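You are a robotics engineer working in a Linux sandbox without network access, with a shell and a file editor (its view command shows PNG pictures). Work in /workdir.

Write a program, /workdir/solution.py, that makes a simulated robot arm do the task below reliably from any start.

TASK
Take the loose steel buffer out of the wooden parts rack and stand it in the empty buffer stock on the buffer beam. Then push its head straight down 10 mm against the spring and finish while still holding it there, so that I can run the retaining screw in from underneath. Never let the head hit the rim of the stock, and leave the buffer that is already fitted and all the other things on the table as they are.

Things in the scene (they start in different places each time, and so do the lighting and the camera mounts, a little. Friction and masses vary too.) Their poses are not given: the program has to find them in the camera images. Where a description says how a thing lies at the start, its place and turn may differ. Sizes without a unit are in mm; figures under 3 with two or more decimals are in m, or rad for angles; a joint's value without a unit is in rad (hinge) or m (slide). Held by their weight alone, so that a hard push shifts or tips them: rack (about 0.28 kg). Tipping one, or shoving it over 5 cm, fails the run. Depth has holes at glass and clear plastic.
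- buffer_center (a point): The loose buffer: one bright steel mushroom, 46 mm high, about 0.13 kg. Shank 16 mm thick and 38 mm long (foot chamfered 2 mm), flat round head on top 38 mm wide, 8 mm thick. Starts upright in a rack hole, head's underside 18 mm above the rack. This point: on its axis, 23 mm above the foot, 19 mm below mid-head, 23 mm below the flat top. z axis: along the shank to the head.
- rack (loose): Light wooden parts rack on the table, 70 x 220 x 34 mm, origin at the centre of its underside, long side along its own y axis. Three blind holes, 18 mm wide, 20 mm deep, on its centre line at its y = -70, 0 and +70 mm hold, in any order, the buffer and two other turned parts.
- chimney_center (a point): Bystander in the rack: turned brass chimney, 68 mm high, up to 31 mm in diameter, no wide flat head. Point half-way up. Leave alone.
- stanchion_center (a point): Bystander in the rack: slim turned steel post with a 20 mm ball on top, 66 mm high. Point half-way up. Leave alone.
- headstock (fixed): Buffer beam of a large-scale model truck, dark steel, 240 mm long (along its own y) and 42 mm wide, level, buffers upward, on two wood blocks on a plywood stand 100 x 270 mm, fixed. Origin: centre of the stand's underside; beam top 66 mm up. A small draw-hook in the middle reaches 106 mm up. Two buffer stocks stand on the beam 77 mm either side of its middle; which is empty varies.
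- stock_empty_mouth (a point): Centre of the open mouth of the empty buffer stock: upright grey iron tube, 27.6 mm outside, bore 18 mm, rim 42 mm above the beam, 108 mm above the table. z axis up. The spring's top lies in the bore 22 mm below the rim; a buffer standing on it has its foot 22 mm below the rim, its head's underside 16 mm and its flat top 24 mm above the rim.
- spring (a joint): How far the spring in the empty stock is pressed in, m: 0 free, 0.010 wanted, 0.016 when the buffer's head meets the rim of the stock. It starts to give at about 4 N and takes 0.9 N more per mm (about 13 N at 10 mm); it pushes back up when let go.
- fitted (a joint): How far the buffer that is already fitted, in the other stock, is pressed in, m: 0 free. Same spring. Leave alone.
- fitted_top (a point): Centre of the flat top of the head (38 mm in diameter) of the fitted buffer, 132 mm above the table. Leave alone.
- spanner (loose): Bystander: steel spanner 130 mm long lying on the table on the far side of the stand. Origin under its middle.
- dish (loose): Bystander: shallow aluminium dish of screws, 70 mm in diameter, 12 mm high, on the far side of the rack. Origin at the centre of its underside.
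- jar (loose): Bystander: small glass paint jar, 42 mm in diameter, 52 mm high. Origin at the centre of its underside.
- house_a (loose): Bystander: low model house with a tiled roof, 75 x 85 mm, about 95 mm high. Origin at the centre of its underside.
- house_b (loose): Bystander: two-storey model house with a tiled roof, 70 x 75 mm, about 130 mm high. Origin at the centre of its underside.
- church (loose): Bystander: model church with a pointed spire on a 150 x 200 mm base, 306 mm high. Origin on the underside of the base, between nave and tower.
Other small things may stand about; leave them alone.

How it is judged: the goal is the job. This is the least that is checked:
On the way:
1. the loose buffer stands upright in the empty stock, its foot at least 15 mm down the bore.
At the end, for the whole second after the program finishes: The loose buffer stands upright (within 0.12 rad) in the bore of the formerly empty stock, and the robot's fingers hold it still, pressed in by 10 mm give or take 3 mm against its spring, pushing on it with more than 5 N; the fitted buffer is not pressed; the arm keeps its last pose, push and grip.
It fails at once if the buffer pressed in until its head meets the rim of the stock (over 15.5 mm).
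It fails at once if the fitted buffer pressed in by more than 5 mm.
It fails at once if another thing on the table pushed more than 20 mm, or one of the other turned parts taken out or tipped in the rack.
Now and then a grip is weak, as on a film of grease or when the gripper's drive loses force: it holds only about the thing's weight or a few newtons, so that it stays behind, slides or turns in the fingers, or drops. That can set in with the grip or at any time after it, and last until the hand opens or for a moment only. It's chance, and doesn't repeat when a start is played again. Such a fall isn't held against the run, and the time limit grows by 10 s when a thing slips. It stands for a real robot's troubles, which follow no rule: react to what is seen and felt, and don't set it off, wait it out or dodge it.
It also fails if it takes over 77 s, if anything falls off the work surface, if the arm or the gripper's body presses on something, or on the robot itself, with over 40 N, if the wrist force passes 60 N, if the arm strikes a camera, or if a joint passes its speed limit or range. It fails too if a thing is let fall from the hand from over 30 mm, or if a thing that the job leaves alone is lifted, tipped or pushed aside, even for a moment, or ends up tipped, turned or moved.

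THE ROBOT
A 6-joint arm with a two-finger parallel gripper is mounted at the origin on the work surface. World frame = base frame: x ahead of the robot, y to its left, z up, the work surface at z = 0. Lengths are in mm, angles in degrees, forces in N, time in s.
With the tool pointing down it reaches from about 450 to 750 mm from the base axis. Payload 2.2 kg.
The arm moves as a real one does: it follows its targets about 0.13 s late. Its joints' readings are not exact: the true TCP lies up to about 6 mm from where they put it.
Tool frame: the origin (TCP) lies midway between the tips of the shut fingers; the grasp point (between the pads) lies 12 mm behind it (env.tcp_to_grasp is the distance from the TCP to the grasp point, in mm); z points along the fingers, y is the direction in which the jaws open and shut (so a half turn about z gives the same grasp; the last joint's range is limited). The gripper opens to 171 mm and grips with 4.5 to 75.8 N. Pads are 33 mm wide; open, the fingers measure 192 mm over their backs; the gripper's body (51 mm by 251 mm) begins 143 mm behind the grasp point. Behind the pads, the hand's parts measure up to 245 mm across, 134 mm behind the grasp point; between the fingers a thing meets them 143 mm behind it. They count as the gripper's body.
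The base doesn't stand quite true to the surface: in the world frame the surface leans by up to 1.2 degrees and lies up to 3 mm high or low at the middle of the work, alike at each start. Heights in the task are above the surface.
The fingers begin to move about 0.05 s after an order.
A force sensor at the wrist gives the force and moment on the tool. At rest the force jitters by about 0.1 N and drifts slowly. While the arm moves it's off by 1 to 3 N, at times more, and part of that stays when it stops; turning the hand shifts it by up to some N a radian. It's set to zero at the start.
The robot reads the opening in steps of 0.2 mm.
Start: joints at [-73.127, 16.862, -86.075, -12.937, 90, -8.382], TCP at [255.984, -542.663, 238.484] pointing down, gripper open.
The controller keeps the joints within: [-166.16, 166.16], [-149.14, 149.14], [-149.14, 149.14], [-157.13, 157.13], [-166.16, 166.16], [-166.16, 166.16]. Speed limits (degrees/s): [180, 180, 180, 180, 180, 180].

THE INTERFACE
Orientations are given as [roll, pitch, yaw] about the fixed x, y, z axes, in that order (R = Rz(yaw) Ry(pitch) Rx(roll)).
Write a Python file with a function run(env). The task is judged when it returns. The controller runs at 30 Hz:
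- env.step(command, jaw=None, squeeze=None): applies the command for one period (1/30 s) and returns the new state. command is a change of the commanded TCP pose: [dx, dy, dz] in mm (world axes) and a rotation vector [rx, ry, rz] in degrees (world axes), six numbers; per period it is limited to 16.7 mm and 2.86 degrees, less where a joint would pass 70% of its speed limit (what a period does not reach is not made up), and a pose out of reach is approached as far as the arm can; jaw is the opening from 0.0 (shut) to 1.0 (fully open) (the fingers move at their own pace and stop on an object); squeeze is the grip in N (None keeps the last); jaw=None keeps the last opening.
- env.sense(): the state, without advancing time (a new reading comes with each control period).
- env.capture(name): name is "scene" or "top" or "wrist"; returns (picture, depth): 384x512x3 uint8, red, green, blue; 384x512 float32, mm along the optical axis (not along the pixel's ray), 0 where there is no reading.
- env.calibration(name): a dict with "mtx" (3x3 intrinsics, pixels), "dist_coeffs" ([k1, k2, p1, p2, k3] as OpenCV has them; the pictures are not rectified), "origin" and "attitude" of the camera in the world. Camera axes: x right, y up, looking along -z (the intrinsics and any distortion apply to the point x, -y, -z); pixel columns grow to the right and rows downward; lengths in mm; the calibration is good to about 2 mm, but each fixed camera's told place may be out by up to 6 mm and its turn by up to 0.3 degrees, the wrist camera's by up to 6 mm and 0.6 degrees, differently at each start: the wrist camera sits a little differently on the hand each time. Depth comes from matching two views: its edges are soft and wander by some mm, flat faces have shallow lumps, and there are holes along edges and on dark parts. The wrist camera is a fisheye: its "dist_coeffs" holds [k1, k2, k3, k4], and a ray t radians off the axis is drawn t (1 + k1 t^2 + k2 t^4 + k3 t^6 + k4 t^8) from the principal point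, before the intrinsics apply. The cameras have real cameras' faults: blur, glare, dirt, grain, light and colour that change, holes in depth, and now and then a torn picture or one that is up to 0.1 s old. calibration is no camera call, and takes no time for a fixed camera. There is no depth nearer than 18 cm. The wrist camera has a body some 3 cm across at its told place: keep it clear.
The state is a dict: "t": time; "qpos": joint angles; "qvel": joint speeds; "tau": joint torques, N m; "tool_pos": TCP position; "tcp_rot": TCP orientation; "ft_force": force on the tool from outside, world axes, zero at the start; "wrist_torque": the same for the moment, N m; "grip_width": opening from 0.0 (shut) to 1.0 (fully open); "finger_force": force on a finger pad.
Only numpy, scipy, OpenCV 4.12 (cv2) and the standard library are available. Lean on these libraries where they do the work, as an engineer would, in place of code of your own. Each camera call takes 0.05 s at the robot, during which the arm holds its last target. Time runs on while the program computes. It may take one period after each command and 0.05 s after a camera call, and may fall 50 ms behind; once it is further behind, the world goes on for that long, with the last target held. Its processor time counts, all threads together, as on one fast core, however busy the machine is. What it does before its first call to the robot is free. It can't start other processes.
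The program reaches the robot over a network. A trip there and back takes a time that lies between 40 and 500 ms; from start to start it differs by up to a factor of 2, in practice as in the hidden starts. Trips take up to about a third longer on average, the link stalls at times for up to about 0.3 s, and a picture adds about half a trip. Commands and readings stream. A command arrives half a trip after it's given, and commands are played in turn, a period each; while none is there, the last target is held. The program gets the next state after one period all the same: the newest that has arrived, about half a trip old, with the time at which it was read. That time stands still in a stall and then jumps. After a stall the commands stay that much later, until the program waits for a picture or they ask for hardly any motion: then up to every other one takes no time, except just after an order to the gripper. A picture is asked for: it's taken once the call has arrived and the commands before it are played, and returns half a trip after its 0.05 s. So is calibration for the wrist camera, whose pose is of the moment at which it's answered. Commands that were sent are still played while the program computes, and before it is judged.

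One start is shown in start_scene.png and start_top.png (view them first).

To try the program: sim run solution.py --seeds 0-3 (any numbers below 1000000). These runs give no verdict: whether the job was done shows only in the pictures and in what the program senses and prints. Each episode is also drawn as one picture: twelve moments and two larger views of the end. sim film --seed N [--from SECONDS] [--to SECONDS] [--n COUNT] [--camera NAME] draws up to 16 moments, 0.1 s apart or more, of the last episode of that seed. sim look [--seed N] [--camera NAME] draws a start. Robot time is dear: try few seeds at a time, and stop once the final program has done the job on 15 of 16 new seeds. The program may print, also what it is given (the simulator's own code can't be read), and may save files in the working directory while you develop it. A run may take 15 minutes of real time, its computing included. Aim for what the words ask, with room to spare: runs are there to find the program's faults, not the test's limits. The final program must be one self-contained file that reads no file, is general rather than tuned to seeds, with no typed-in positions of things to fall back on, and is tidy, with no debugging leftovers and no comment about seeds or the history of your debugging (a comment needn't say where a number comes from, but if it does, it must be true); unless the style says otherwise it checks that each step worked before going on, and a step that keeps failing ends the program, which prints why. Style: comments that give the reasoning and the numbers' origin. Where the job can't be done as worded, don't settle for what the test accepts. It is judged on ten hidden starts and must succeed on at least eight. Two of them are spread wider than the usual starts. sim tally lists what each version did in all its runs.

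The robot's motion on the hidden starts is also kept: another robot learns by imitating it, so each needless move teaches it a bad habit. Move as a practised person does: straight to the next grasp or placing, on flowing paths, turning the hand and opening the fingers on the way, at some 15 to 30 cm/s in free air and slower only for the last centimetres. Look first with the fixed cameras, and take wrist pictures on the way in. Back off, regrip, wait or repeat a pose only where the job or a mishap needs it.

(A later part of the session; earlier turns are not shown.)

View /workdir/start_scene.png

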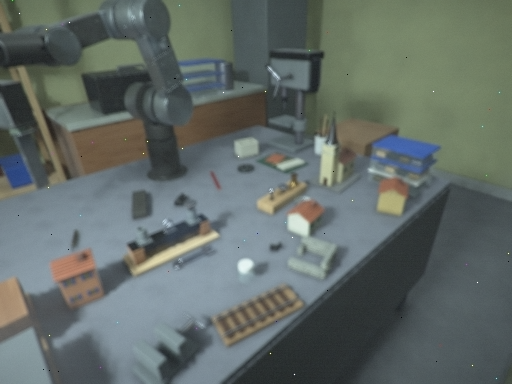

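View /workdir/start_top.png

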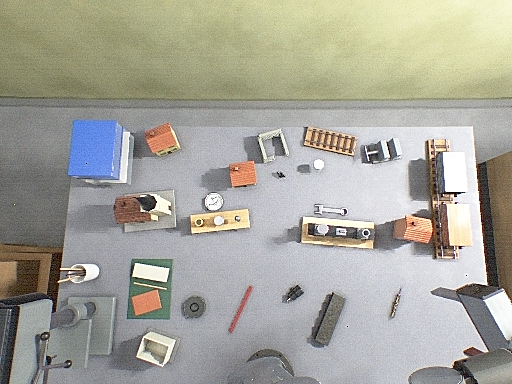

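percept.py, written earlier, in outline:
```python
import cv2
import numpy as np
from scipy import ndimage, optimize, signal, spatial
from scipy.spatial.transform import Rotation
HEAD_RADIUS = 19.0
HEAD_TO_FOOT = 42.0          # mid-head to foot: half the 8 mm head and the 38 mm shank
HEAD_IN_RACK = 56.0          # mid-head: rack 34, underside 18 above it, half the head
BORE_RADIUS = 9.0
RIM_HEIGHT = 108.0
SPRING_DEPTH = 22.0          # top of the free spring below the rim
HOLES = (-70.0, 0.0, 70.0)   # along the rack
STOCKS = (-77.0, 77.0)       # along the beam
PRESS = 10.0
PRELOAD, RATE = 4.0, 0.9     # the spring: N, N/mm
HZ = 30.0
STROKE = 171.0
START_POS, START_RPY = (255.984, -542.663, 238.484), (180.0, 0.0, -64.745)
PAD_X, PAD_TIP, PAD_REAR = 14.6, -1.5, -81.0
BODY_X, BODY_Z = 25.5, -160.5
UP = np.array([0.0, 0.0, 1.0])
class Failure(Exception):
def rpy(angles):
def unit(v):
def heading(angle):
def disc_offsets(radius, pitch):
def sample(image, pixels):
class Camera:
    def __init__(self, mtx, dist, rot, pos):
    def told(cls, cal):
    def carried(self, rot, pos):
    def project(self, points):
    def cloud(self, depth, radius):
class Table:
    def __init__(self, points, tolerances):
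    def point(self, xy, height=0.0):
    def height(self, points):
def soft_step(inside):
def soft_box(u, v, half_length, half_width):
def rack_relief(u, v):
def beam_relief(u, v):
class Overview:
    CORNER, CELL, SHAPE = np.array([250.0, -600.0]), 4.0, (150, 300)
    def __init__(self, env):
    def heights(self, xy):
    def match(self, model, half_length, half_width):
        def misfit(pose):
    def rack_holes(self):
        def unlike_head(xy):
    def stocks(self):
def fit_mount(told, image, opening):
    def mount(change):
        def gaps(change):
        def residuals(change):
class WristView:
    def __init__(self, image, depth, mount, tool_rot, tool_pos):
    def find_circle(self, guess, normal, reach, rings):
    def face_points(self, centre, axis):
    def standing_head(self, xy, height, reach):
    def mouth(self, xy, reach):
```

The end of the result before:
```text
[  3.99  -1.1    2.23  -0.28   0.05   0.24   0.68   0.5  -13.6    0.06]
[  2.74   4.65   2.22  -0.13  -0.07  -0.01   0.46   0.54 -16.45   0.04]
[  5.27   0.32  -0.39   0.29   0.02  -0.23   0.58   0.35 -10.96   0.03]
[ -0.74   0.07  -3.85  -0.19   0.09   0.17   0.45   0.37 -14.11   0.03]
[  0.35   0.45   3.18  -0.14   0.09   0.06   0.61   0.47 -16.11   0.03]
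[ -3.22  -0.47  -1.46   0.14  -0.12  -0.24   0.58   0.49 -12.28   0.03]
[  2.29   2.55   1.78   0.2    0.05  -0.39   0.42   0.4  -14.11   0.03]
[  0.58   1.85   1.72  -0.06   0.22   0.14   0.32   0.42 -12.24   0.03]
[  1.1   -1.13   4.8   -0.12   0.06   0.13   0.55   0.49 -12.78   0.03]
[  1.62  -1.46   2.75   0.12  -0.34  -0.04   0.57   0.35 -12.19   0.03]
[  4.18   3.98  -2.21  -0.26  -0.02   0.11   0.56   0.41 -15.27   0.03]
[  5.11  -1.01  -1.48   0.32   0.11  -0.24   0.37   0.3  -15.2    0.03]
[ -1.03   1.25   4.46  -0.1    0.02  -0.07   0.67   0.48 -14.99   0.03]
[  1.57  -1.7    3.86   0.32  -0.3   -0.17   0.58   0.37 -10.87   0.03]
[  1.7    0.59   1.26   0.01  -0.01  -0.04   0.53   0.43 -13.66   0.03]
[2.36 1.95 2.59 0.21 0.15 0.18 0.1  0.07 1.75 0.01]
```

```bash
cd /workdir; cat percept.py act.py wrap.py > dev.py; sim run dev.py --seeds 2-4
```

```text
seed 2: ran (14.88 s, 0.09 s of it while the program computed)
  peaks (forces smoothed over 0.04 s; joint_speed as a share of its limit): {'wrist_N': 10.62, 'joint_speed': 0.26}
  printed:
    mount [ 5.2  0.1 -0.1]
    look 3.27 [-0.08 -0.63  0.39]
    head [ 467.  -276.5   49.2] 1.0 217 -0.1 [-5.3 -1.9]
    grip 36.504340217010856 45.02865177229978 5.0417
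    look 8.22 [ 0.03 -0.66  0.03]
    face 368 [-0.2 -0.5]
    held [ -1.3    0.37 -10.37] 1.0
    mouth [468.6  75.6 103.4] 1.0 [-3.3 -8.2]
    log 426545
seed 3: ran (16.33 s, 0.11 s of it while the program computed)
  peaks (forces smoothed over 0.04 s; joint_speed as a share of its limit): {'wrist_N': 24.25, 'joint_speed': 0.2}
  printed:
    mount [0.4 0.4 3. ]
    look 5.22 [ 0.3  -0.65  0.22]
    head [548.5 155.9  48.6] 1.0 248 0.5 [-3.2 -0.5]
    grip 36.504340217010856 45.42936587936538 7.025
    look 9.6 [-0.28  0.91 -0.31]
    face 389 [1.  0.9]
    held [ -0.7    1.56 -12.12] 0.98
    mouth [592.2 -72.6 100.3] 1.0 [-2.6 -0.4]
    log 440648
seed 4: ran (16.67 s, 0.12 s of it while the program computed)
  peaks (forces smoothed over 0.04 s; joint_speed as a share of its limit): {'wrist_N': 10.77, 'joint_speed': 0.22}
  printed:
    mount [-0.7  0.1 -3.9]
    look 4.53 [-0.19 -0.44  0.1 ]
    head [ 646.3 -198.5   50.2] 1.0 244 0.1 [-5.3 -4.1]
    grip 36.33375918795941 45.02650505991369 6.375
    look 9.86 [ 0.22 -0.54 -0.17]
    face 359 [0.5 2. ]
    held [  0.45  -0.62 -11.6 ] 1.0
    mouth [499.  165.6 101.3] 1.0 [  1.  -10.3]
    log 417933
seed 2 drawn, picture: /workdir/pics/film_19_2.png
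seed 3 drawn, picture: /workdir/pics/film_19_3.png
seed 4 drawn, picture: /workdir/pics/film_19_4.png
3 run
```

```bash
cd /workdir; cat > lg.py <<'E'
import pickle,sys,numpy as np,cv2
from percept import *
np.set_printoptions(suppress=True,linewidth=200,precision=1,floatmode='fixed')
L=pickle.load(open('d/r_%s.pkl'%sys.argv[1],'rb'));t0,t1,k=float(sys.argv[2]),float(sys.argv[3]),int(sys.argv[4])
pos=np.array(START_POS);ref=np.zeros(3);i=0
for e in L:
    if e[0]=='mark': ref=e[1]
    if e[0]=='cap' and t0<e[3]['t']<t1: print('cap',e[1],e[3]['t'])
    if e[0]=='step':
        pos=pos+e[1][:3];s=e[3];i+=1
        if t0<s['t']<t1 and i%k==0: print('%.2f'%s['t'],pos-ref,s['tool_pos']-ref,s['ft_force'],'%.1f %.1f'%(s['grip_width']*171,s['finger_force']),e[2] or '')
E
python3 lg.py 426545 3.9 6 2; python3 lg.py 426545 9 15 2; python3 lg.py 440648 10.5 15.5 3
cat > pv.py <<'E'
import pickle,sys,numpy as np,cv2
R=[]
for k in sys.argv[1:]:
    L=pickle.load(open('d/r_%s.pkl'%k,'rb'));c=[e for e in L if e[0]=='cap' and e[1]=='wrist'][1:5]
    r=[e[2][0][150:260,205:305,::-1] for e in c];d=c[min(1,len(c)-1)][2][1];h=cv2.applyColorMap(np.clip((d-180)*255/280,0,255).astype(np.uint8),cv2.COLORMAP_TURBO);h[d==0]=0
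    r+=[r[0]*0]*(4-len(r));R.append(np.hstack(r+[h[150:260,205:305]]))
cv2.imwrite('d/w.png',cv2.resize(np.vstack(R),None,fx=3.5,fy=3.5,interpolation=cv2.INTER_CUBIC))
E
python3 pv.py 426545 440648 417933
```

View /workdir/d/w.png

```text
3.91 [ 467.6 -276.2   69.8] [ 471.4 -274.8  102.1] [-0.1  0.7  1.5] 64.0 0.0 
3.96 [ 467.3 -276.4   62.6] [ 471.0 -275.1   98.4] [ 0.4 -0.1  0.7] 64.0 0.0 
4.04 [ 467.1 -276.4   56.0] [ 470.0 -275.5   90.6] [ 1.8 -1.0 -0.1] 64.0 0.0 
4.11 [ 467.0 -276.5   50.4] [ 469.1 -275.6   83.4] [-0.5 -0.6  0.5] 64.0 0.0 
4.17 [ 467.1 -276.5   45.9] [ 468.4 -275.7   76.7] [-2.5  0.4  0.5] 64.0 0.0 
4.23 [ 467.1 -276.5   42.4] [ 467.7 -275.8   69.1] [-0.4 -0.1  0.2] 64.0 0.0 
4.31 [ 467.1 -276.5   39.8] [ 467.2 -275.9   60.9] [ 0.3 -0.4 -0.1] 64.0 0.0 
4.36 [ 467.1 -276.5   38.2] [ 466.9 -275.8   56.0] [-1.2 -0.7 -0.6] 64.0 0.0 
4.43 [ 467.2 -276.5   37.4] [ 466.7 -275.8   49.5] [-0.5 -0.3 -0.4] 64.0 0.0 
4.50 [ 467.2 -276.5   37.2] [ 466.7 -275.9   45.1] [-1.3  0.8  0.7] 64.0 0.0 
4.57 [ 467.2 -276.5   37.2] [ 466.9 -276.1   42.0] [ 0.6  0.1 -0.2] 64.0 0.0 
4.64 [ 467.2 -276.5   37.2] [ 467.1 -276.3   39.5] [ 0.1 -0.6  0.4] 64.0 0.0 
4.71 [ 467.2 -276.5   37.2] [ 467.1 -276.4   38.2] [ 0.1 -0.9  0.3] 64.0 0.0 
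4.77 [ 467.2 -276.5   37.2] [ 467.2 -276.4   37.7] [ 0.2 -0.1 -0.2] 63.8 0.0 
4.84 [ 467.2 -276.5   37.2] [ 467.4 -276.6   37.7] [ 0.3  0.1 -0.0] 58.0 0.0 
4.91 [ 467.2 -276.5   37.2] [ 467.5 -276.7   37.8] [ 0.2 -0.5  0.1] 50.3 0.0 
4.97 [ 467.2 -276.5   37.2] [ 467.5 -276.7   37.8] [-0.0 -0.5 -0.1] 42.0 0.0 
5.04 [ 467.2 -276.5   37.2] [ 467.5 -276.7   37.8] [ 0.0 -0.2  0.2] 36.5 45.0 
5.10 [ 467.1 -276.5   37.5] [ 467.5 -276.7   37.8] [ 0.2 -0.2  1.0] 36.5 45.0 
5.17 [ 467.1 -276.5   38.6] [ 467.5 -276.8   37.8] [-0.2  0.1  1.8] 36.5 45.0 
5.24 [ 467.1 -276.5   40.9] [ 467.5 -276.8   37.8] [-0.3  0.0  2.3] 36.5 45.0 
5.29 [ 467.1 -276.5   44.5] [ 467.5 -276.8   37.8] [-0.4  0.1  2.9] 36.5 45.0 
5.36 [ 467.0 -276.5   49.5] [ 467.5 -276.8   37.8] [-0.4  0.0  2.9] 36.5 45.0 
5.44 [ 466.9 -276.5   55.8] [ 467.5 -276.7   37.8] [ 0.7 -0.3  1.9] 36.5 45.0 
5.50 [ 466.9 -276.5   63.4] [ 466.5 -276.0   37.8] [-0.1 -0.9 -1.3] 36.5 45.0 
5.58 [ 466.8 -276.5   72.1] [ 465.0 -274.8   39.1] [-0.6  0.5 -2.6] 36.5 45.0 
5.64 [ 466.8 -276.2   81.3] [ 465.0 -274.9   43.2] [-0.2  0.6 -2.5] 36.5 45.0 
5.69 [ 467.3 -274.7   90.4] [ 465.4 -275.2   47.5] [ 0.6 -0.0 -2.7] 36.5 45.0 
5.78 [ 468.4 -271.5   99.4] [ 466.1 -275.8   56.5] [ 0.3 -1.1 -0.7] 36.5 45.0 
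5.83 [ 470.3 -266.2  107.7] [ 466.1 -275.9   63.3] [ 0.3  0.3 -1.8] 36.5 45.0 
5.90 [ 472.8 -258.7  115.2] [ 466.0 -275.8   71.9] [ 0.3 -1.5 -1.7] 36.5 45.0 
5.97 [ 476.0 -248.9  121.6] [ 466.1 -275.7   82.3] [-0.9 -0.3 -2.1] 36.5 45.0 
9.05 [-0.1  0.3  9.3] [ 1.2 10.7 29.9] [-0.1 -1.0 -0.8] 36.5 45.0 
9.11 [-0.1  0.0  6.2] [ 0.8  7.6 25.8] [-0.5 -1.0 -1.4] 36.5 45.0 
9.18 [-0.1  0.0  3.6] [ 0.2  4.7 21.0] [ 0.2 -0.5 -2.4] 36.5 45.0 
9.25 [-0.0  0.0  1.5] [-0.1  2.3 16.0] [ 0.3 -0.0 -2.0] 36.5 45.0 
9.31 [ 0.0 -0.0 -0.1] [-0.2  1.2 12.6] [ 0.2 -0.7 -1.5] 36.5 45.0 
9.38 [ 0.0 -0.0 -1.4] [-0.2  0.4  9.1] [-0.1 -0.5 -1.1] 36.5 45.0 
9.45 [ 0.0 -0.0 -2.3] [-0.1  0.2  5.7] [ 0.2 -0.4 -1.3] 36.5 45.0 
9.52 [ 0.0 -0.0 -3.1] [-0.1  0.2  3.2] [-0.4 -1.1 -2.0] 36.5 45.0 
9.58 [ 0.1 -0.0 -3.6] [-0.1  0.1  1.3] [ 0.2 -0.6 -1.9] 36.5 45.0 
9.65 [ 0.1 -0.0 -3.9] [ 0.0  0.1 -0.2] [ 0.5 -0.8 -1.1] 36.5 45.0 
9.72 [ 0.1 -0.0 -4.0] [ 0.1  0.1 -1.3] [ 0.5 -0.5 -1.1] 36.5 45.0 
9.78 [ 0.1 -0.0 -4.0] [ 0.2  0.1 -2.2] [-0.4 -0.5 -1.5] 36.5 45.0 
9.85 [ 0.1 -0.0 -4.0] [ 0.2  0.1 -2.9] [-0.1 -0.3 -1.6] 36.5 45.0 
9.91 [ 0.1 -0.0 -4.0] [ 0.1  0.0 -3.4] [-0.2 -0.8 -1.8] 36.5 45.0 
9.97 [ 0.1 -0.0 -4.0] [ 0.1  0.0 -3.7] [ 0.1 -0.8 -1.6] 36.5 45.0 
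10.05 [ 0.1 -0.0 -4.0] [ 0.2  0.0 -3.8] [-0.1 -0.5 -1.4] 36.5 45.0 
10.12 [ 0.1 -0.0 -4.0] [ 0.2  0.0 -3.8] [-0.1 -0.5 -1.8] 36.5 45.0 
10.18 [ 0.1 -0.0 -4.0] [ 0.2  0.0 -3.8] [-0.3 -0.6 -1.6] 36.5 45.0 
10.25 [ 0.1 -0.0 -4.0] [ 0.2  0.0 -3.8] [-0.1 -0.6 -1.8] 36.5 45.0 
10.32 [ 0.1 -0.0 -4.1] [ 0.1  0.0 -3.9] [ 0.0 -0.4 -2.0] 36.5 45.0 
10.38 [ 0.1 -0.0 -4.4] [ 0.1  0.0 -3.9] [-0.2 -0.1 -1.6] 36.5 45.0 
10.45 [ 0.1 -0.0 -5.0] [ 0.1  0.0 -3.9] [-0.1 -0.4 -1.8] 36.5 45.0 
10.52 [ 0.1 -0.0 -6.0] [ 0.1  0.0 -4.0] [ 0.0 -0.4 -1.9] 36.5 45.0 
10.57 [ 0.1 -0.0 -7.4] [ 0.1 -0.0 -4.0] [ 0.1 -0.4 -1.8] 36.5 45.0 
10.64 [ 0.1 -0.0 -9.1] [ 0.1 -0.0 -4.1] [ 0.0 -0.4 -1.7] 36.5 45.0 
10.71 [  0.2  -0.0 -11.0] [ 0.2  0.0 -4.3] [ 0.5  0.1 -1.5] 36.5 45.0 
10.78 [  0.2  -0.0 -12.9] [ 0.3  0.0 -5.1] [-0.1 -0.4 -1.3] 36.5 45.0 
10.85 [  0.2  -0.0 -14.8] [ 0.2  0.0 -6.2] [-0.4 -0.8 -1.2] 36.5 45.0 
10.91 [  0.2  -0.0 -16.4] [ 0.2  0.0 -7.5] [-0.1 -0.7 -1.0] 36.5 45.0 
10.98 [  0.3  -0.0 -17.8] [ 0.2  0.0 -9.5] [ 0.2 -0.1 -1.3] 36.5 45.0 
11.05 [  0.3  -0.0 -19.0] [  0.2   0.0 -11.4] [-0.1  0.2 -0.7] 36.5 45.0 
11.11 [  0.3  -0.0 -20.0] [  0.2   0.0 -13.1] [-0.9  0.2 -0.8] 36.5 45.0 
11.18 [  0.3  -0.0 -21.0] [  0.1   0.0 -15.2] [ 0.1 -0.1 -1.4] 36.5 45.0 
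11.25 [  0.3  -0.0 -22.0] [  0.1   0.0 -16.8] [-0.6  0.0 -1.5] 36.5 45.0 
11.31 [  0.3  -0.1 -23.0] [  0.2   0.0 -17.9] [-0.2 -0.2 -1.0] 36.5 45.0 
11.38 [  0.4  -0.1 -23.9] [  0.3   0.0 -19.0] [-0.2 -0.7 -1.5] 36.5 45.0 
11.45 [  0.4  -0.1 -24.9] [  0.4   0.0 -20.1] [-0.2 -0.1 -1.1] 36.5 45.0 
11.52 [  0.4  -0.1 -25.9] [  0.4   0.0 -21.1] [ 0.2 -0.1 -1.7] 36.5 45.0 
11.57 [  0.4  -0.1 -26.9] [  0.4   0.0 -21.9] [ 0.1 -0.0 -1.6] 36.5 45.0 
11.65 [  0.4  -0.1 -27.8] [  0.4   0.0 -23.0] [-0.0 -0.1 -1.5] 36.5 45.0 
11.72 [  0.4  -0.1 -28.7] [  0.7   0.1 -23.7] [-1.6  0.6  2.9] 36.5 45.0 
11.78 [  0.4  -0.1 -29.4] [  1.2   0.3 -24.2] [-2.1  1.1  4.6] 36.5 45.0 
11.85 [  0.4  -0.1 -30.0] [  1.2   0.4 -25.2] [-1.9  0.8  5.2] 36.5 45.0 
11.92 [  0.4  -0.1 -30.4] [  1.2   0.4 -26.1] [-2.3  1.3  5.9] 36.5 45.0 
11.98 [  0.5  -0.1 -30.8] [  1.3   0.4 -27.1] [-2.9  1.5  6.9] 36.5 45.0 
12.05 [  0.5  -0.1 -30.9] [  1.3   0.4 -27.9] [-3.0  1.2  7.2] 36.5 45.0 
12.12 [  0.5  -0.1 -31.0] [  1.3   0.4 -28.6] [-3.6  1.4  7.2] 36.5 45.0 
12.18 [  0.5  -0.1 -31.0] [  1.3   0.4 -29.1] [-3.8  1.6  8.2] 36.5 45.0 
12.25 [  0.5  -0.1 -31.0] [  1.3   0.4 -29.5] [-4.1  1.4  8.5] 36.5 45.0 
12.32 [  0.5  -0.1 -31.0] [  1.4   0.4 -29.8] [-4.6  1.4  8.9] 36.5 45.0 
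12.38 [  0.5  -0.1 -31.0] [  1.4   0.5 -30.0] [-4.7  1.4  9.1] 36.5 45.0 
12.45 [  0.5  -0.1 -31.0] [  1.4   0.5 -30.0] [-4.7  1.4  9.1] 36.5 45.0 
12.51 [  0.5  -0.1 -31.0] [  1.4   0.5 -30.0] [-4.9  1.3  9.3] 36.5 45.0 
12.57 [  0.5  -0.1 -31.0] [  1.4   0.5 -30.0] [-4.8  1.3  9.0] 36.5 45.0 
12.65 [  0.5  -0.1 -31.0] [  1.4   0.5 -30.0] [-5.0  1.4  9.1] 36.5 45.0 
12.71 [  0.5  -0.1 -31.0] [  1.4   0.5 -30.0] [-4.8  1.3  9.3] 36.5 45.0 
12.78 [  0.5  -0.1 -31.0] [  1.4   0.5 -30.0] [-5.0  1.3  9.2] 36.5 45.0 
12.85 [  0.5  -0.1 -31.0] [  1.4   0.5 -30.0] [-5.0  1.4  9.3] 36.5 45.0 
12.91 [  0.5  -0.1 -31.0] [  1.4   0.5 -30.0] [-4.8  1.4  9.2] 36.5 45.0 
12.98 [  0.5  -0.1 -31.0] [  1.4   0.5 -30.0] [-5.0  1.3  9.0] 36.5 45.0 
13.05 [  0.5  -0.1 -31.0] [  1.4   0.5 -30.0] [-4.9  1.5  9.2] 36.5 45.0 
13.11 [  0.5  -0.1 -31.0] [  1.4   0.5 -30.0] [-4.8  1.3  9.3] 36.5 45.0 
cap wrist 13.4917
10.53 [-0.1 -0.0  3.7] [ 0.1  5.1 26.6] [-0.5 -0.3 -1.9] 36.5 45.0 
10.62 [-0.0 -0.0  0.7] [-0.4  2.3 18.4] [-0.2 -1.4 -3.6] 36.5 45.0 
10.73 [ 0.0  0.0 -1.3] [-0.4  0.6 11.4] [ 0.9 -0.4 -2.9] 36.5 45.0 
10.82 [ 0.0  0.0 -2.7] [-0.2  0.2  7.3] [-0.1  0.2 -1.6] 36.5 45.0 
10.93 [ 0.1  0.0 -3.6] [-0.1  0.1  2.9] [ 0.1 -0.4 -1.5] 36.5 45.0 
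11.03 [ 0.1  0.0 -4.0] [0.0 0.1 0.2] [-0.2 -0.5 -1.9] 36.5 45.0 
11.12 [ 0.1  0.0 -4.0] [ 0.1  0.4 -1.3] [-4.0  1.6  2.5] 36.5 45.0 
11.22 [ 0.1  0.0 -4.0] [-0.5  0.6 -3.2] [-1.7  0.5 -1.9] 36.5 45.0 
11.33 [ 0.1  0.0 -4.0] [-0.4  0.5 -4.1] [-2.8  0.9 -1.7] 36.5 45.0 
11.43 [ 0.1  0.0 -4.0] [-0.4  0.5 -4.3] [-3.7  1.0 -1.3] 36.5 45.0 
11.53 [ 0.1  0.0 -4.0] [-0.3  0.4 -4.3] [-4.0  1.1 -1.5] 36.5 45.0 
11.63 [ 0.1  0.0 -4.0] [-0.3  0.3 -4.3] [-4.5  1.3 -1.4] 36.5 45.0 
11.72 [ 0.1  0.0 -4.4] [-0.3  0.3 -4.3] [-4.6  1.4 -1.4] 36.5 45.0 
11.83 [ 0.1  0.0 -5.5] [-0.3  0.2 -4.3] [-4.9  1.3 -1.7] 36.5 45.0 
11.93 [ 0.1  0.0 -7.4] [-0.3  0.2 -4.4] [-4.8  1.5 -1.5] 36.5 45.0 
12.02 [  0.2   0.0 -10.0] [-0.3  0.1 -4.4] [-5.6  1.6 -1.0] 36.5 45.0 
12.13 [  0.2   0.0 -12.9] [-0.2  0.1 -4.9] [-6.1  1.9 -0.5] 36.5 45.0 
12.22 [  0.2   0.0 -15.6] [-0.2  0.1 -6.1] [-6.9  1.7 -0.1] 36.5 45.0 
12.33 [  0.3   0.0 -17.8] [-0.2  0.1 -8.4] [-6.2  1.5 -0.2] 36.5 45.0 
12.43 [  0.3   0.0 -19.5] [ -0.2   0.2 -11.1] [-6.4  2.1 -0.8] 36.5 45.0 
12.52 [  0.3   0.0 -21.0] [ -0.2   0.2 -13.5] [-6.1  1.9 -0.5] 36.5 45.0 
12.63 [  0.3   0.0 -22.5] [ -0.1   0.3 -16.6] [-5.5  2.2 -0.7] 36.5 45.0 
12.73 [  0.4   0.0 -23.9] [ -0.1   0.4 -18.7] [-5.8  2.7 -0.8] 36.5 45.0 
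12.82 [  0.4   0.0 -25.4] [ -0.1   0.4 -20.2] [-6.3  2.7 -0.5] 36.5 45.0 
12.93 [  0.4   0.0 -26.9] [  0.0   0.4 -21.4] [-10.8   4.5   4.8] 36.5 45.0 
12.99 [  0.4   0.0 -28.2] [  0.1   0.5 -22.2] [-10.6   4.4   5.0] 36.5 45.0 
13.11 [  0.4   0.0 -29.4] [  0.1   0.5 -23.8] [-12.6   4.5   6.9] 36.5 45.0 
13.22 [  0.5   0.0 -30.2] [  0.1   0.6 -25.2] [-13.9   4.9   8.7] 36.5 45.0 
13.32 [  0.5   0.0 -30.8] [  0.2   0.6 -26.6] [-15.2   5.6  10.3] 36.5 45.0 
13.43 [  0.5   0.0 -31.0] [  0.2   0.6 -28.0] [-15.5   5.7  11.3] 36.5 45.0 
13.52 [  0.5   0.0 -31.0] [  0.2   0.7 -28.9] [-16.6   6.1  12.0] 36.5 45.0 
13.63 [  0.5   0.0 -31.0] [  0.3   0.7 -29.7] [-17.1   6.6  12.8] 36.5 45.0 
13.72 [  0.5   0.0 -31.0] [  0.3   0.7 -30.1] [-17.7   6.7  13.3] 36.5 45.0 
13.82 [  0.5   0.0 -31.0] [  0.3   0.7 -30.3] [-17.9   6.4  13.9] 36.5 45.0 
13.93 [  0.5   0.0 -31.0] [  0.3   0.7 -30.3] [-18.1   6.9  13.9] 36.5 45.0 
14.03 [  0.5   0.0 -31.0] [  0.3   0.7 -30.4] [-18.4   6.7  14.1] 36.5 45.0 
14.12 [  0.5   0.0 -31.0] [  0.3   0.7 -30.3] [-18.1   6.9  14.0] 36.5 45.0 
14.22 [  0.5   0.0 -31.0] [  0.3   0.7 -30.3] [-18.1   6.8  14.1] 36.5 45.0 
14.32 [  0.5   0.0 -31.0] [  0.3   0.7 -30.3] [-18.3   6.8  14.0] 36.5 45.0 
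14.43 [  0.5   0.0 -31.0] [  0.3   0.7 -30.3] [-18.1   6.9  14.0] 36.5 45.0 
cap wrist 14.9167
```

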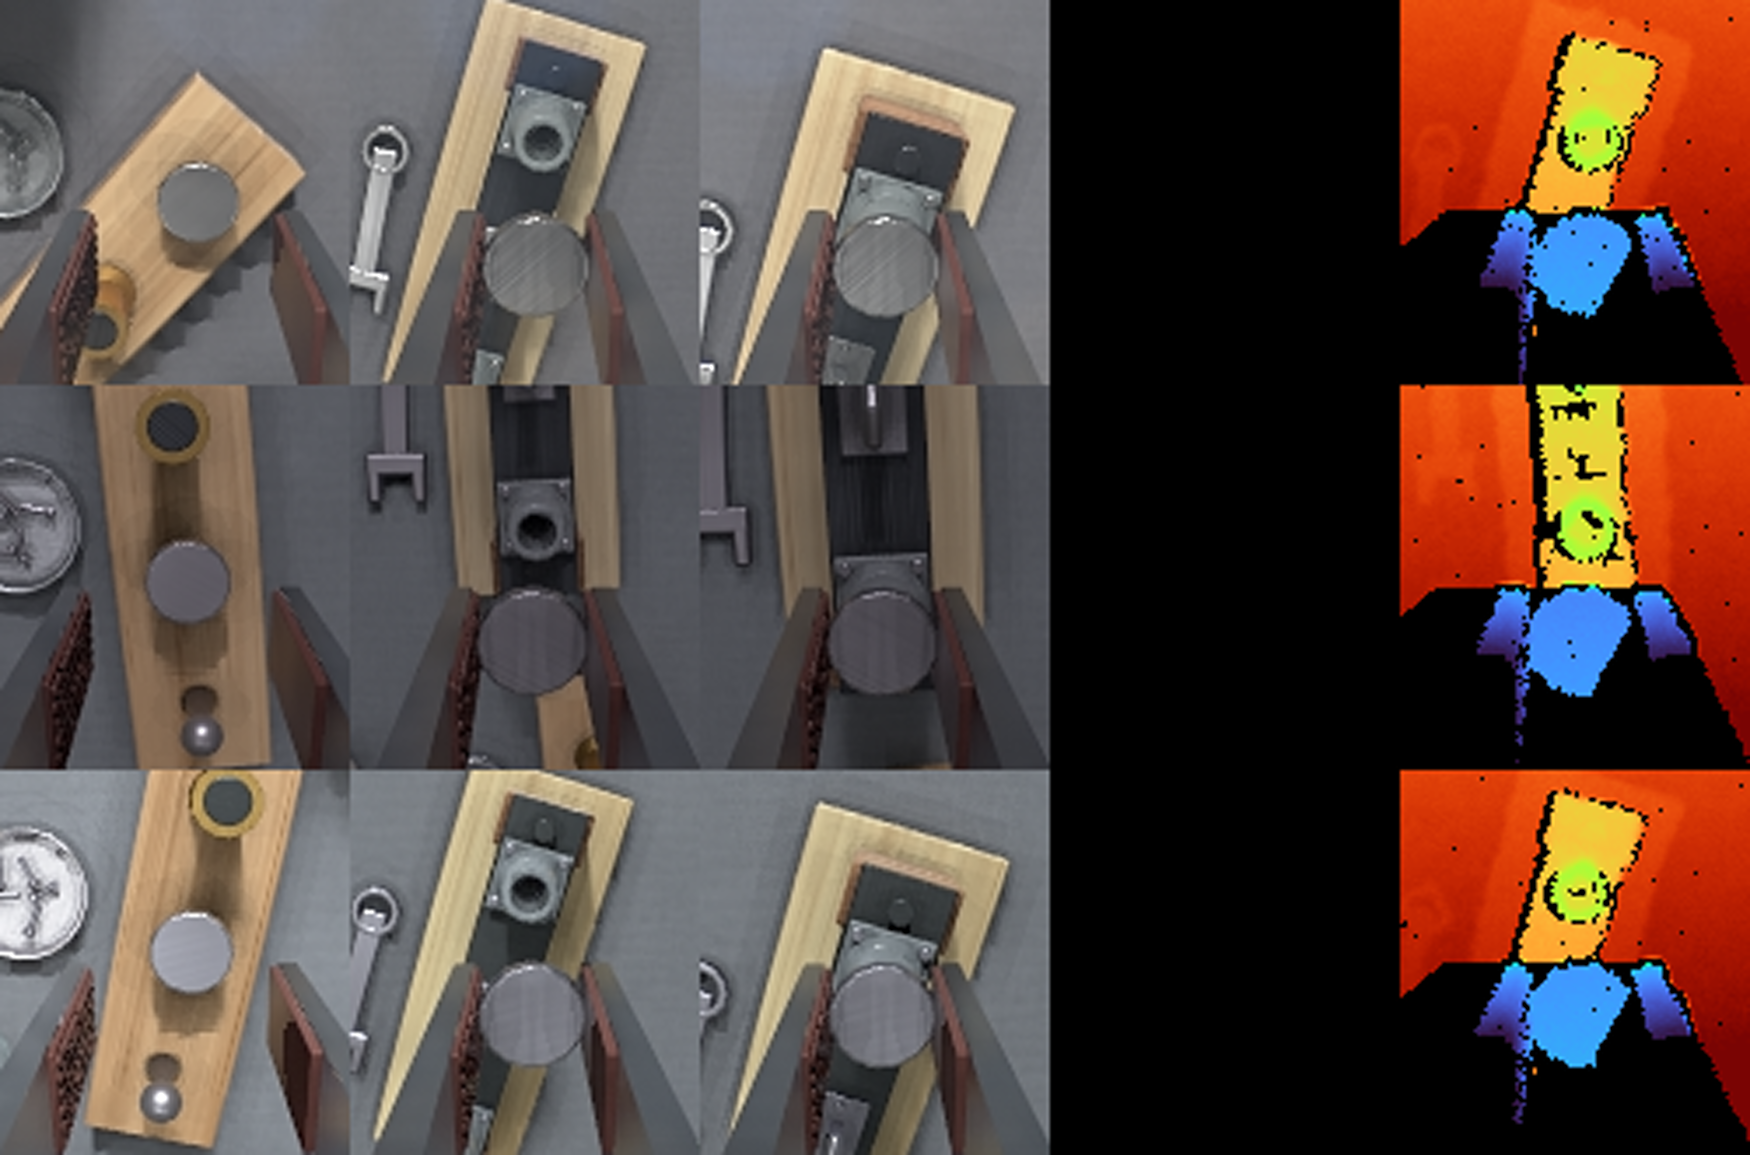

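```bash
cd /workdir; cat > t2.py <<'E'
from percept import *
import pickle,sys
np.set_printoptions(suppress=True,linewidth=200,precision=2)
rows=[]
for k in sys.argv[1:]:
    L=pickle.load(open('d/r_%s.pkl'%k,'rb'));c=[e for e in L if e[0]=='cap' and e[1]=='wrist'];cal=[e for e in L if e[0]=='cal' and e[1]=='wrist'][0][2]
    s=c[0][3];inv=rpy(s['tcp_rot']).inv();told=Camera.told(cal).carried(inv,-inv.apply(s['tool_pos']));print(told.pos)
    m=fit_mount(told,c[0][2][0].astype(np.float32),171*s['grip_width']);row=[]
    for e in c[1:]:
        s=e[3];w=171*s['grip_width'];m2=fit_mount(told,e[2][0].astype(np.float32),w);print(w,m2 and m2.pos-m.pos)
        v=WristView(*e[2],m,rpy(s['tcp_rot']),s['tool_pos'])
        S=8;im=cv2.resize(np.clip(e[2][0][...,::-1]*1.7,0,255).astype(np.uint8),None,fx=S,fy=S,interpolation=cv2.INTER_CUBIC)
        P=[np.linspace([15,y,-1.5],[-15,y,-1.5],10) for y in(-w/2,w/2)]+[np.linspace([-14.6,y,-1.5],[-14.6,y,-80],10) for y in(-w/2,w/2)]
        if w<40:
            h=v.held_head(np.array([0,0,-12.]))[0];P.append(h+19*np.c_[heading(np.arange(24)*np.pi/12).T,np.zeros(24)])
        for p in m.project(np.vstack(P)): cv2.circle(im,tuple(np.rint((p+.5)*S-.5).astype(int).tolist()),1,(0,255,0),-1)
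        row.append(im[195*S:270*S,220*S:295*S])
    rows.append(np.hstack(row[:3]))
cv2.imwrite('d/w.png',np.vstack(rows))
E
python3 t2.py 426545 440648 417933;  python3 lg.py 417933 11 15.5 5; python3 lg.py 440648 6.5 8 3
```

View /workdir/d/w.png

```text
[  83.36   -2.13 -237.82]
63.967885894294724 [ 0.11  0.11 -0.06]
36.504340217010856 [-1.02 -0.4  -4.49]
face 368 [-0.2 -0.5]
held [ -1.3    0.37 -10.37] 1.0
36.504340217010856 None
face 368 [-0.5  0.4]
held [ -1.57   0.58 -10.48] 1.0
[  83.36   -2.12 -237.64]
63.967885894294724 [-0.12 -1.11 -4.71]
36.504340217010856 [ 1.22 -0.52  5.33]
face 389 [1.  0.9]
held [ -0.7    1.56 -12.12] 0.98
36.504340217010856 [-0.23 -0.96 -4.81]
face 393 [1.1 0.3]
held [ -0.99   0.96 -12.26] 1.0
[  83.37   -2.13 -237.74]
63.967885894294724 [-0.21  0.48  0.26]
36.33375918795941 [-0.27  0.23  0.49]
face 359 [0.5 2. ]
held [  0.45  -0.62 -11.6 ] 1.0
36.33375918795941 [-0.09 -0.14 -0.25]
face 358 [-0.2  1.1]
held [ -0.37   0.84 -11.62] 1.0
11.02 [ 0.0  0.0 -1.3] [-0.4  1.3 13.5] [ 0.3  0.8 -0.9] 36.3 45.0 
11.19 [ 0.0  0.0 -3.3] [-0.1  0.2  4.9] [ 0.1  0.1 -1.8] 36.3 45.0 
11.36 [ 0.1  0.0 -4.0] [-0.0  0.1 -0.1] [-0.4  0.7 -1.6] 36.3 45.0 
11.50 [ 0.1  0.0 -4.0] [ 0.2  0.1 -2.2] [ 0.8  0.7 -1.8] 36.3 45.0 
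11.68 [ 0.1  0.0 -4.0] [ 0.1  0.1 -3.7] [ 0.4  0.8 -1.7] 36.3 45.0 
11.85 [ 0.1  0.0 -4.0] [ 0.2  0.0 -3.8] [ 0.4  0.7 -1.3] 36.3 45.0 
12.03 [ 0.1  0.0 -4.4] [ 0.1  0.0 -3.9] [ 0.4  0.6 -1.6] 36.3 45.0 
12.18 [ 0.1  0.0 -6.7] [ 0.1 -0.0 -4.0] [ 0.6  0.7 -1.4] 36.3 45.0 
12.35 [  0.2   0.0 -11.0] [ 0.1  0.0 -4.1] [ 0.7  0.9 -1.2] 36.3 45.0 
12.51 [  0.2   0.0 -15.6] [ 0.3  0.0 -5.3] [ 0.6  0.4 -1.2] 36.3 45.0 
12.68 [  0.3   0.0 -19.0] [ 0.2  0.0 -9.0] [ 0.6  1.3 -1.2] 36.3 45.0 
12.84 [  0.3   0.0 -21.5] [  0.1  -0.0 -13.9] [ 0.3  0.7 -1.4] 36.3 45.0 
13.03 [  0.3   0.0 -23.9] [  0.2  -0.0 -18.1] [ 0.1  0.7 -1.2] 36.3 45.0 
13.18 [  0.4   0.0 -26.4] [  0.4  -0.0 -20.5] [ 0.6  0.8 -1.3] 36.3 45.0 
13.34 [  0.4   0.0 -28.7] [  1.4   0.2 -21.7] [-1.5  1.1  4.1] 36.3 45.0 
13.52 [  0.4   0.0 -30.2] [  1.5   0.2 -24.2] [-0.7  0.5  5.3] 36.3 45.0 
13.69 [  0.4   0.0 -30.9] [  1.6   0.3 -26.7] [-1.9  1.2  7.5] 36.3 45.0 
13.85 [  0.4   0.0 -31.0] [  1.6   0.3 -28.4] [-2.7  0.4  8.8] 36.3 45.0 
14.02 [  0.4   0.0 -31.0] [  1.7   0.4 -29.3] [-3.5  0.4 10.1] 36.3 45.0 
14.19 [  0.4   0.0 -31.0] [  1.7   0.4 -29.6] [-3.6  0.4 10.2] 36.3 45.0 
14.34 [  0.4   0.0 -31.0] [  1.7   0.4 -29.6] [-3.7  0.3 10.1] 36.3 45.0 
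14.52 [  0.4   0.0 -31.0] [  1.7   0.4 -29.6] [-3.8  0.3 10.3] 36.3 45.0 
14.68 [  0.4   0.0 -31.0] [  1.7   0.4 -29.6] [-3.7  0.5 10.2] 36.3 45.0 
cap wrist 15.2333
6.51 [548.7 155.9  36.6] [548.0 155.8  44.1] [-0.3 -0.7 -0.3] 64.0 0.0 
6.62 [548.7 155.9  36.6] [548.5 155.8  39.5] [ 0.3  0.5 -0.0] 64.0 0.0 
6.72 [548.7 155.9  36.6] [548.6 155.8  37.5] [-0.1 -0.1 -0.5] 64.0 0.0 
6.82 [548.7 155.9  36.6] [548.9 155.9  37.1] [-0.1 -0.5 -0.2] 60.6 0.0 
6.91 [548.7 155.9  36.6] [549.1 155.9  37.3] [ 0.1 -0.4 -0.1] 50.3 0.0 
7.03 [548.7 155.9  36.6] [549.1 155.9  37.2] [-0.2 -0.4 -0.5] 36.5 45.4 
7.10 [548.7 155.9  37.3] [549.1 155.9  37.2] [-0.5 -0.5  1.1] 36.5 45.0 
7.22 [548.6 155.9  40.3] [549.1 155.9  37.2] [-0.8 -0.5  2.4] 36.5 45.0 
7.32 [548.5 155.9  46.3] [549.2 155.9  37.2] [-1.3 -0.6  3.0] 36.5 45.0 
7.41 [548.3 155.9  55.3] [549.1 155.9  37.2] [-1.1 -0.6  3.2] 36.5 45.0 
7.52 [548.1 155.9  67.2] [548.5 155.8  37.2] [ 1.7 -0.2 -0.9] 36.5 45.0 
7.62 [548.0 155.6  81.0] [547.1 155.7  38.3] [ 1.1  0.0 -2.6] 36.5 45.0 
7.72 [548.7 153.4  95.5] [546.4 155.5  42.4] [ 0.8 -0.9 -3.1] 36.5 45.0 
7.81 [551.0 147.3 109.6] [546.6 155.6  50.1] [-0.5 -2.5 -2.1] 36.5 45.0 
7.92 [555.0 136.2 122.0] [547.3 155.7  63.9] [-0.5 -0.3 -1.0] 36.5 45.0
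```

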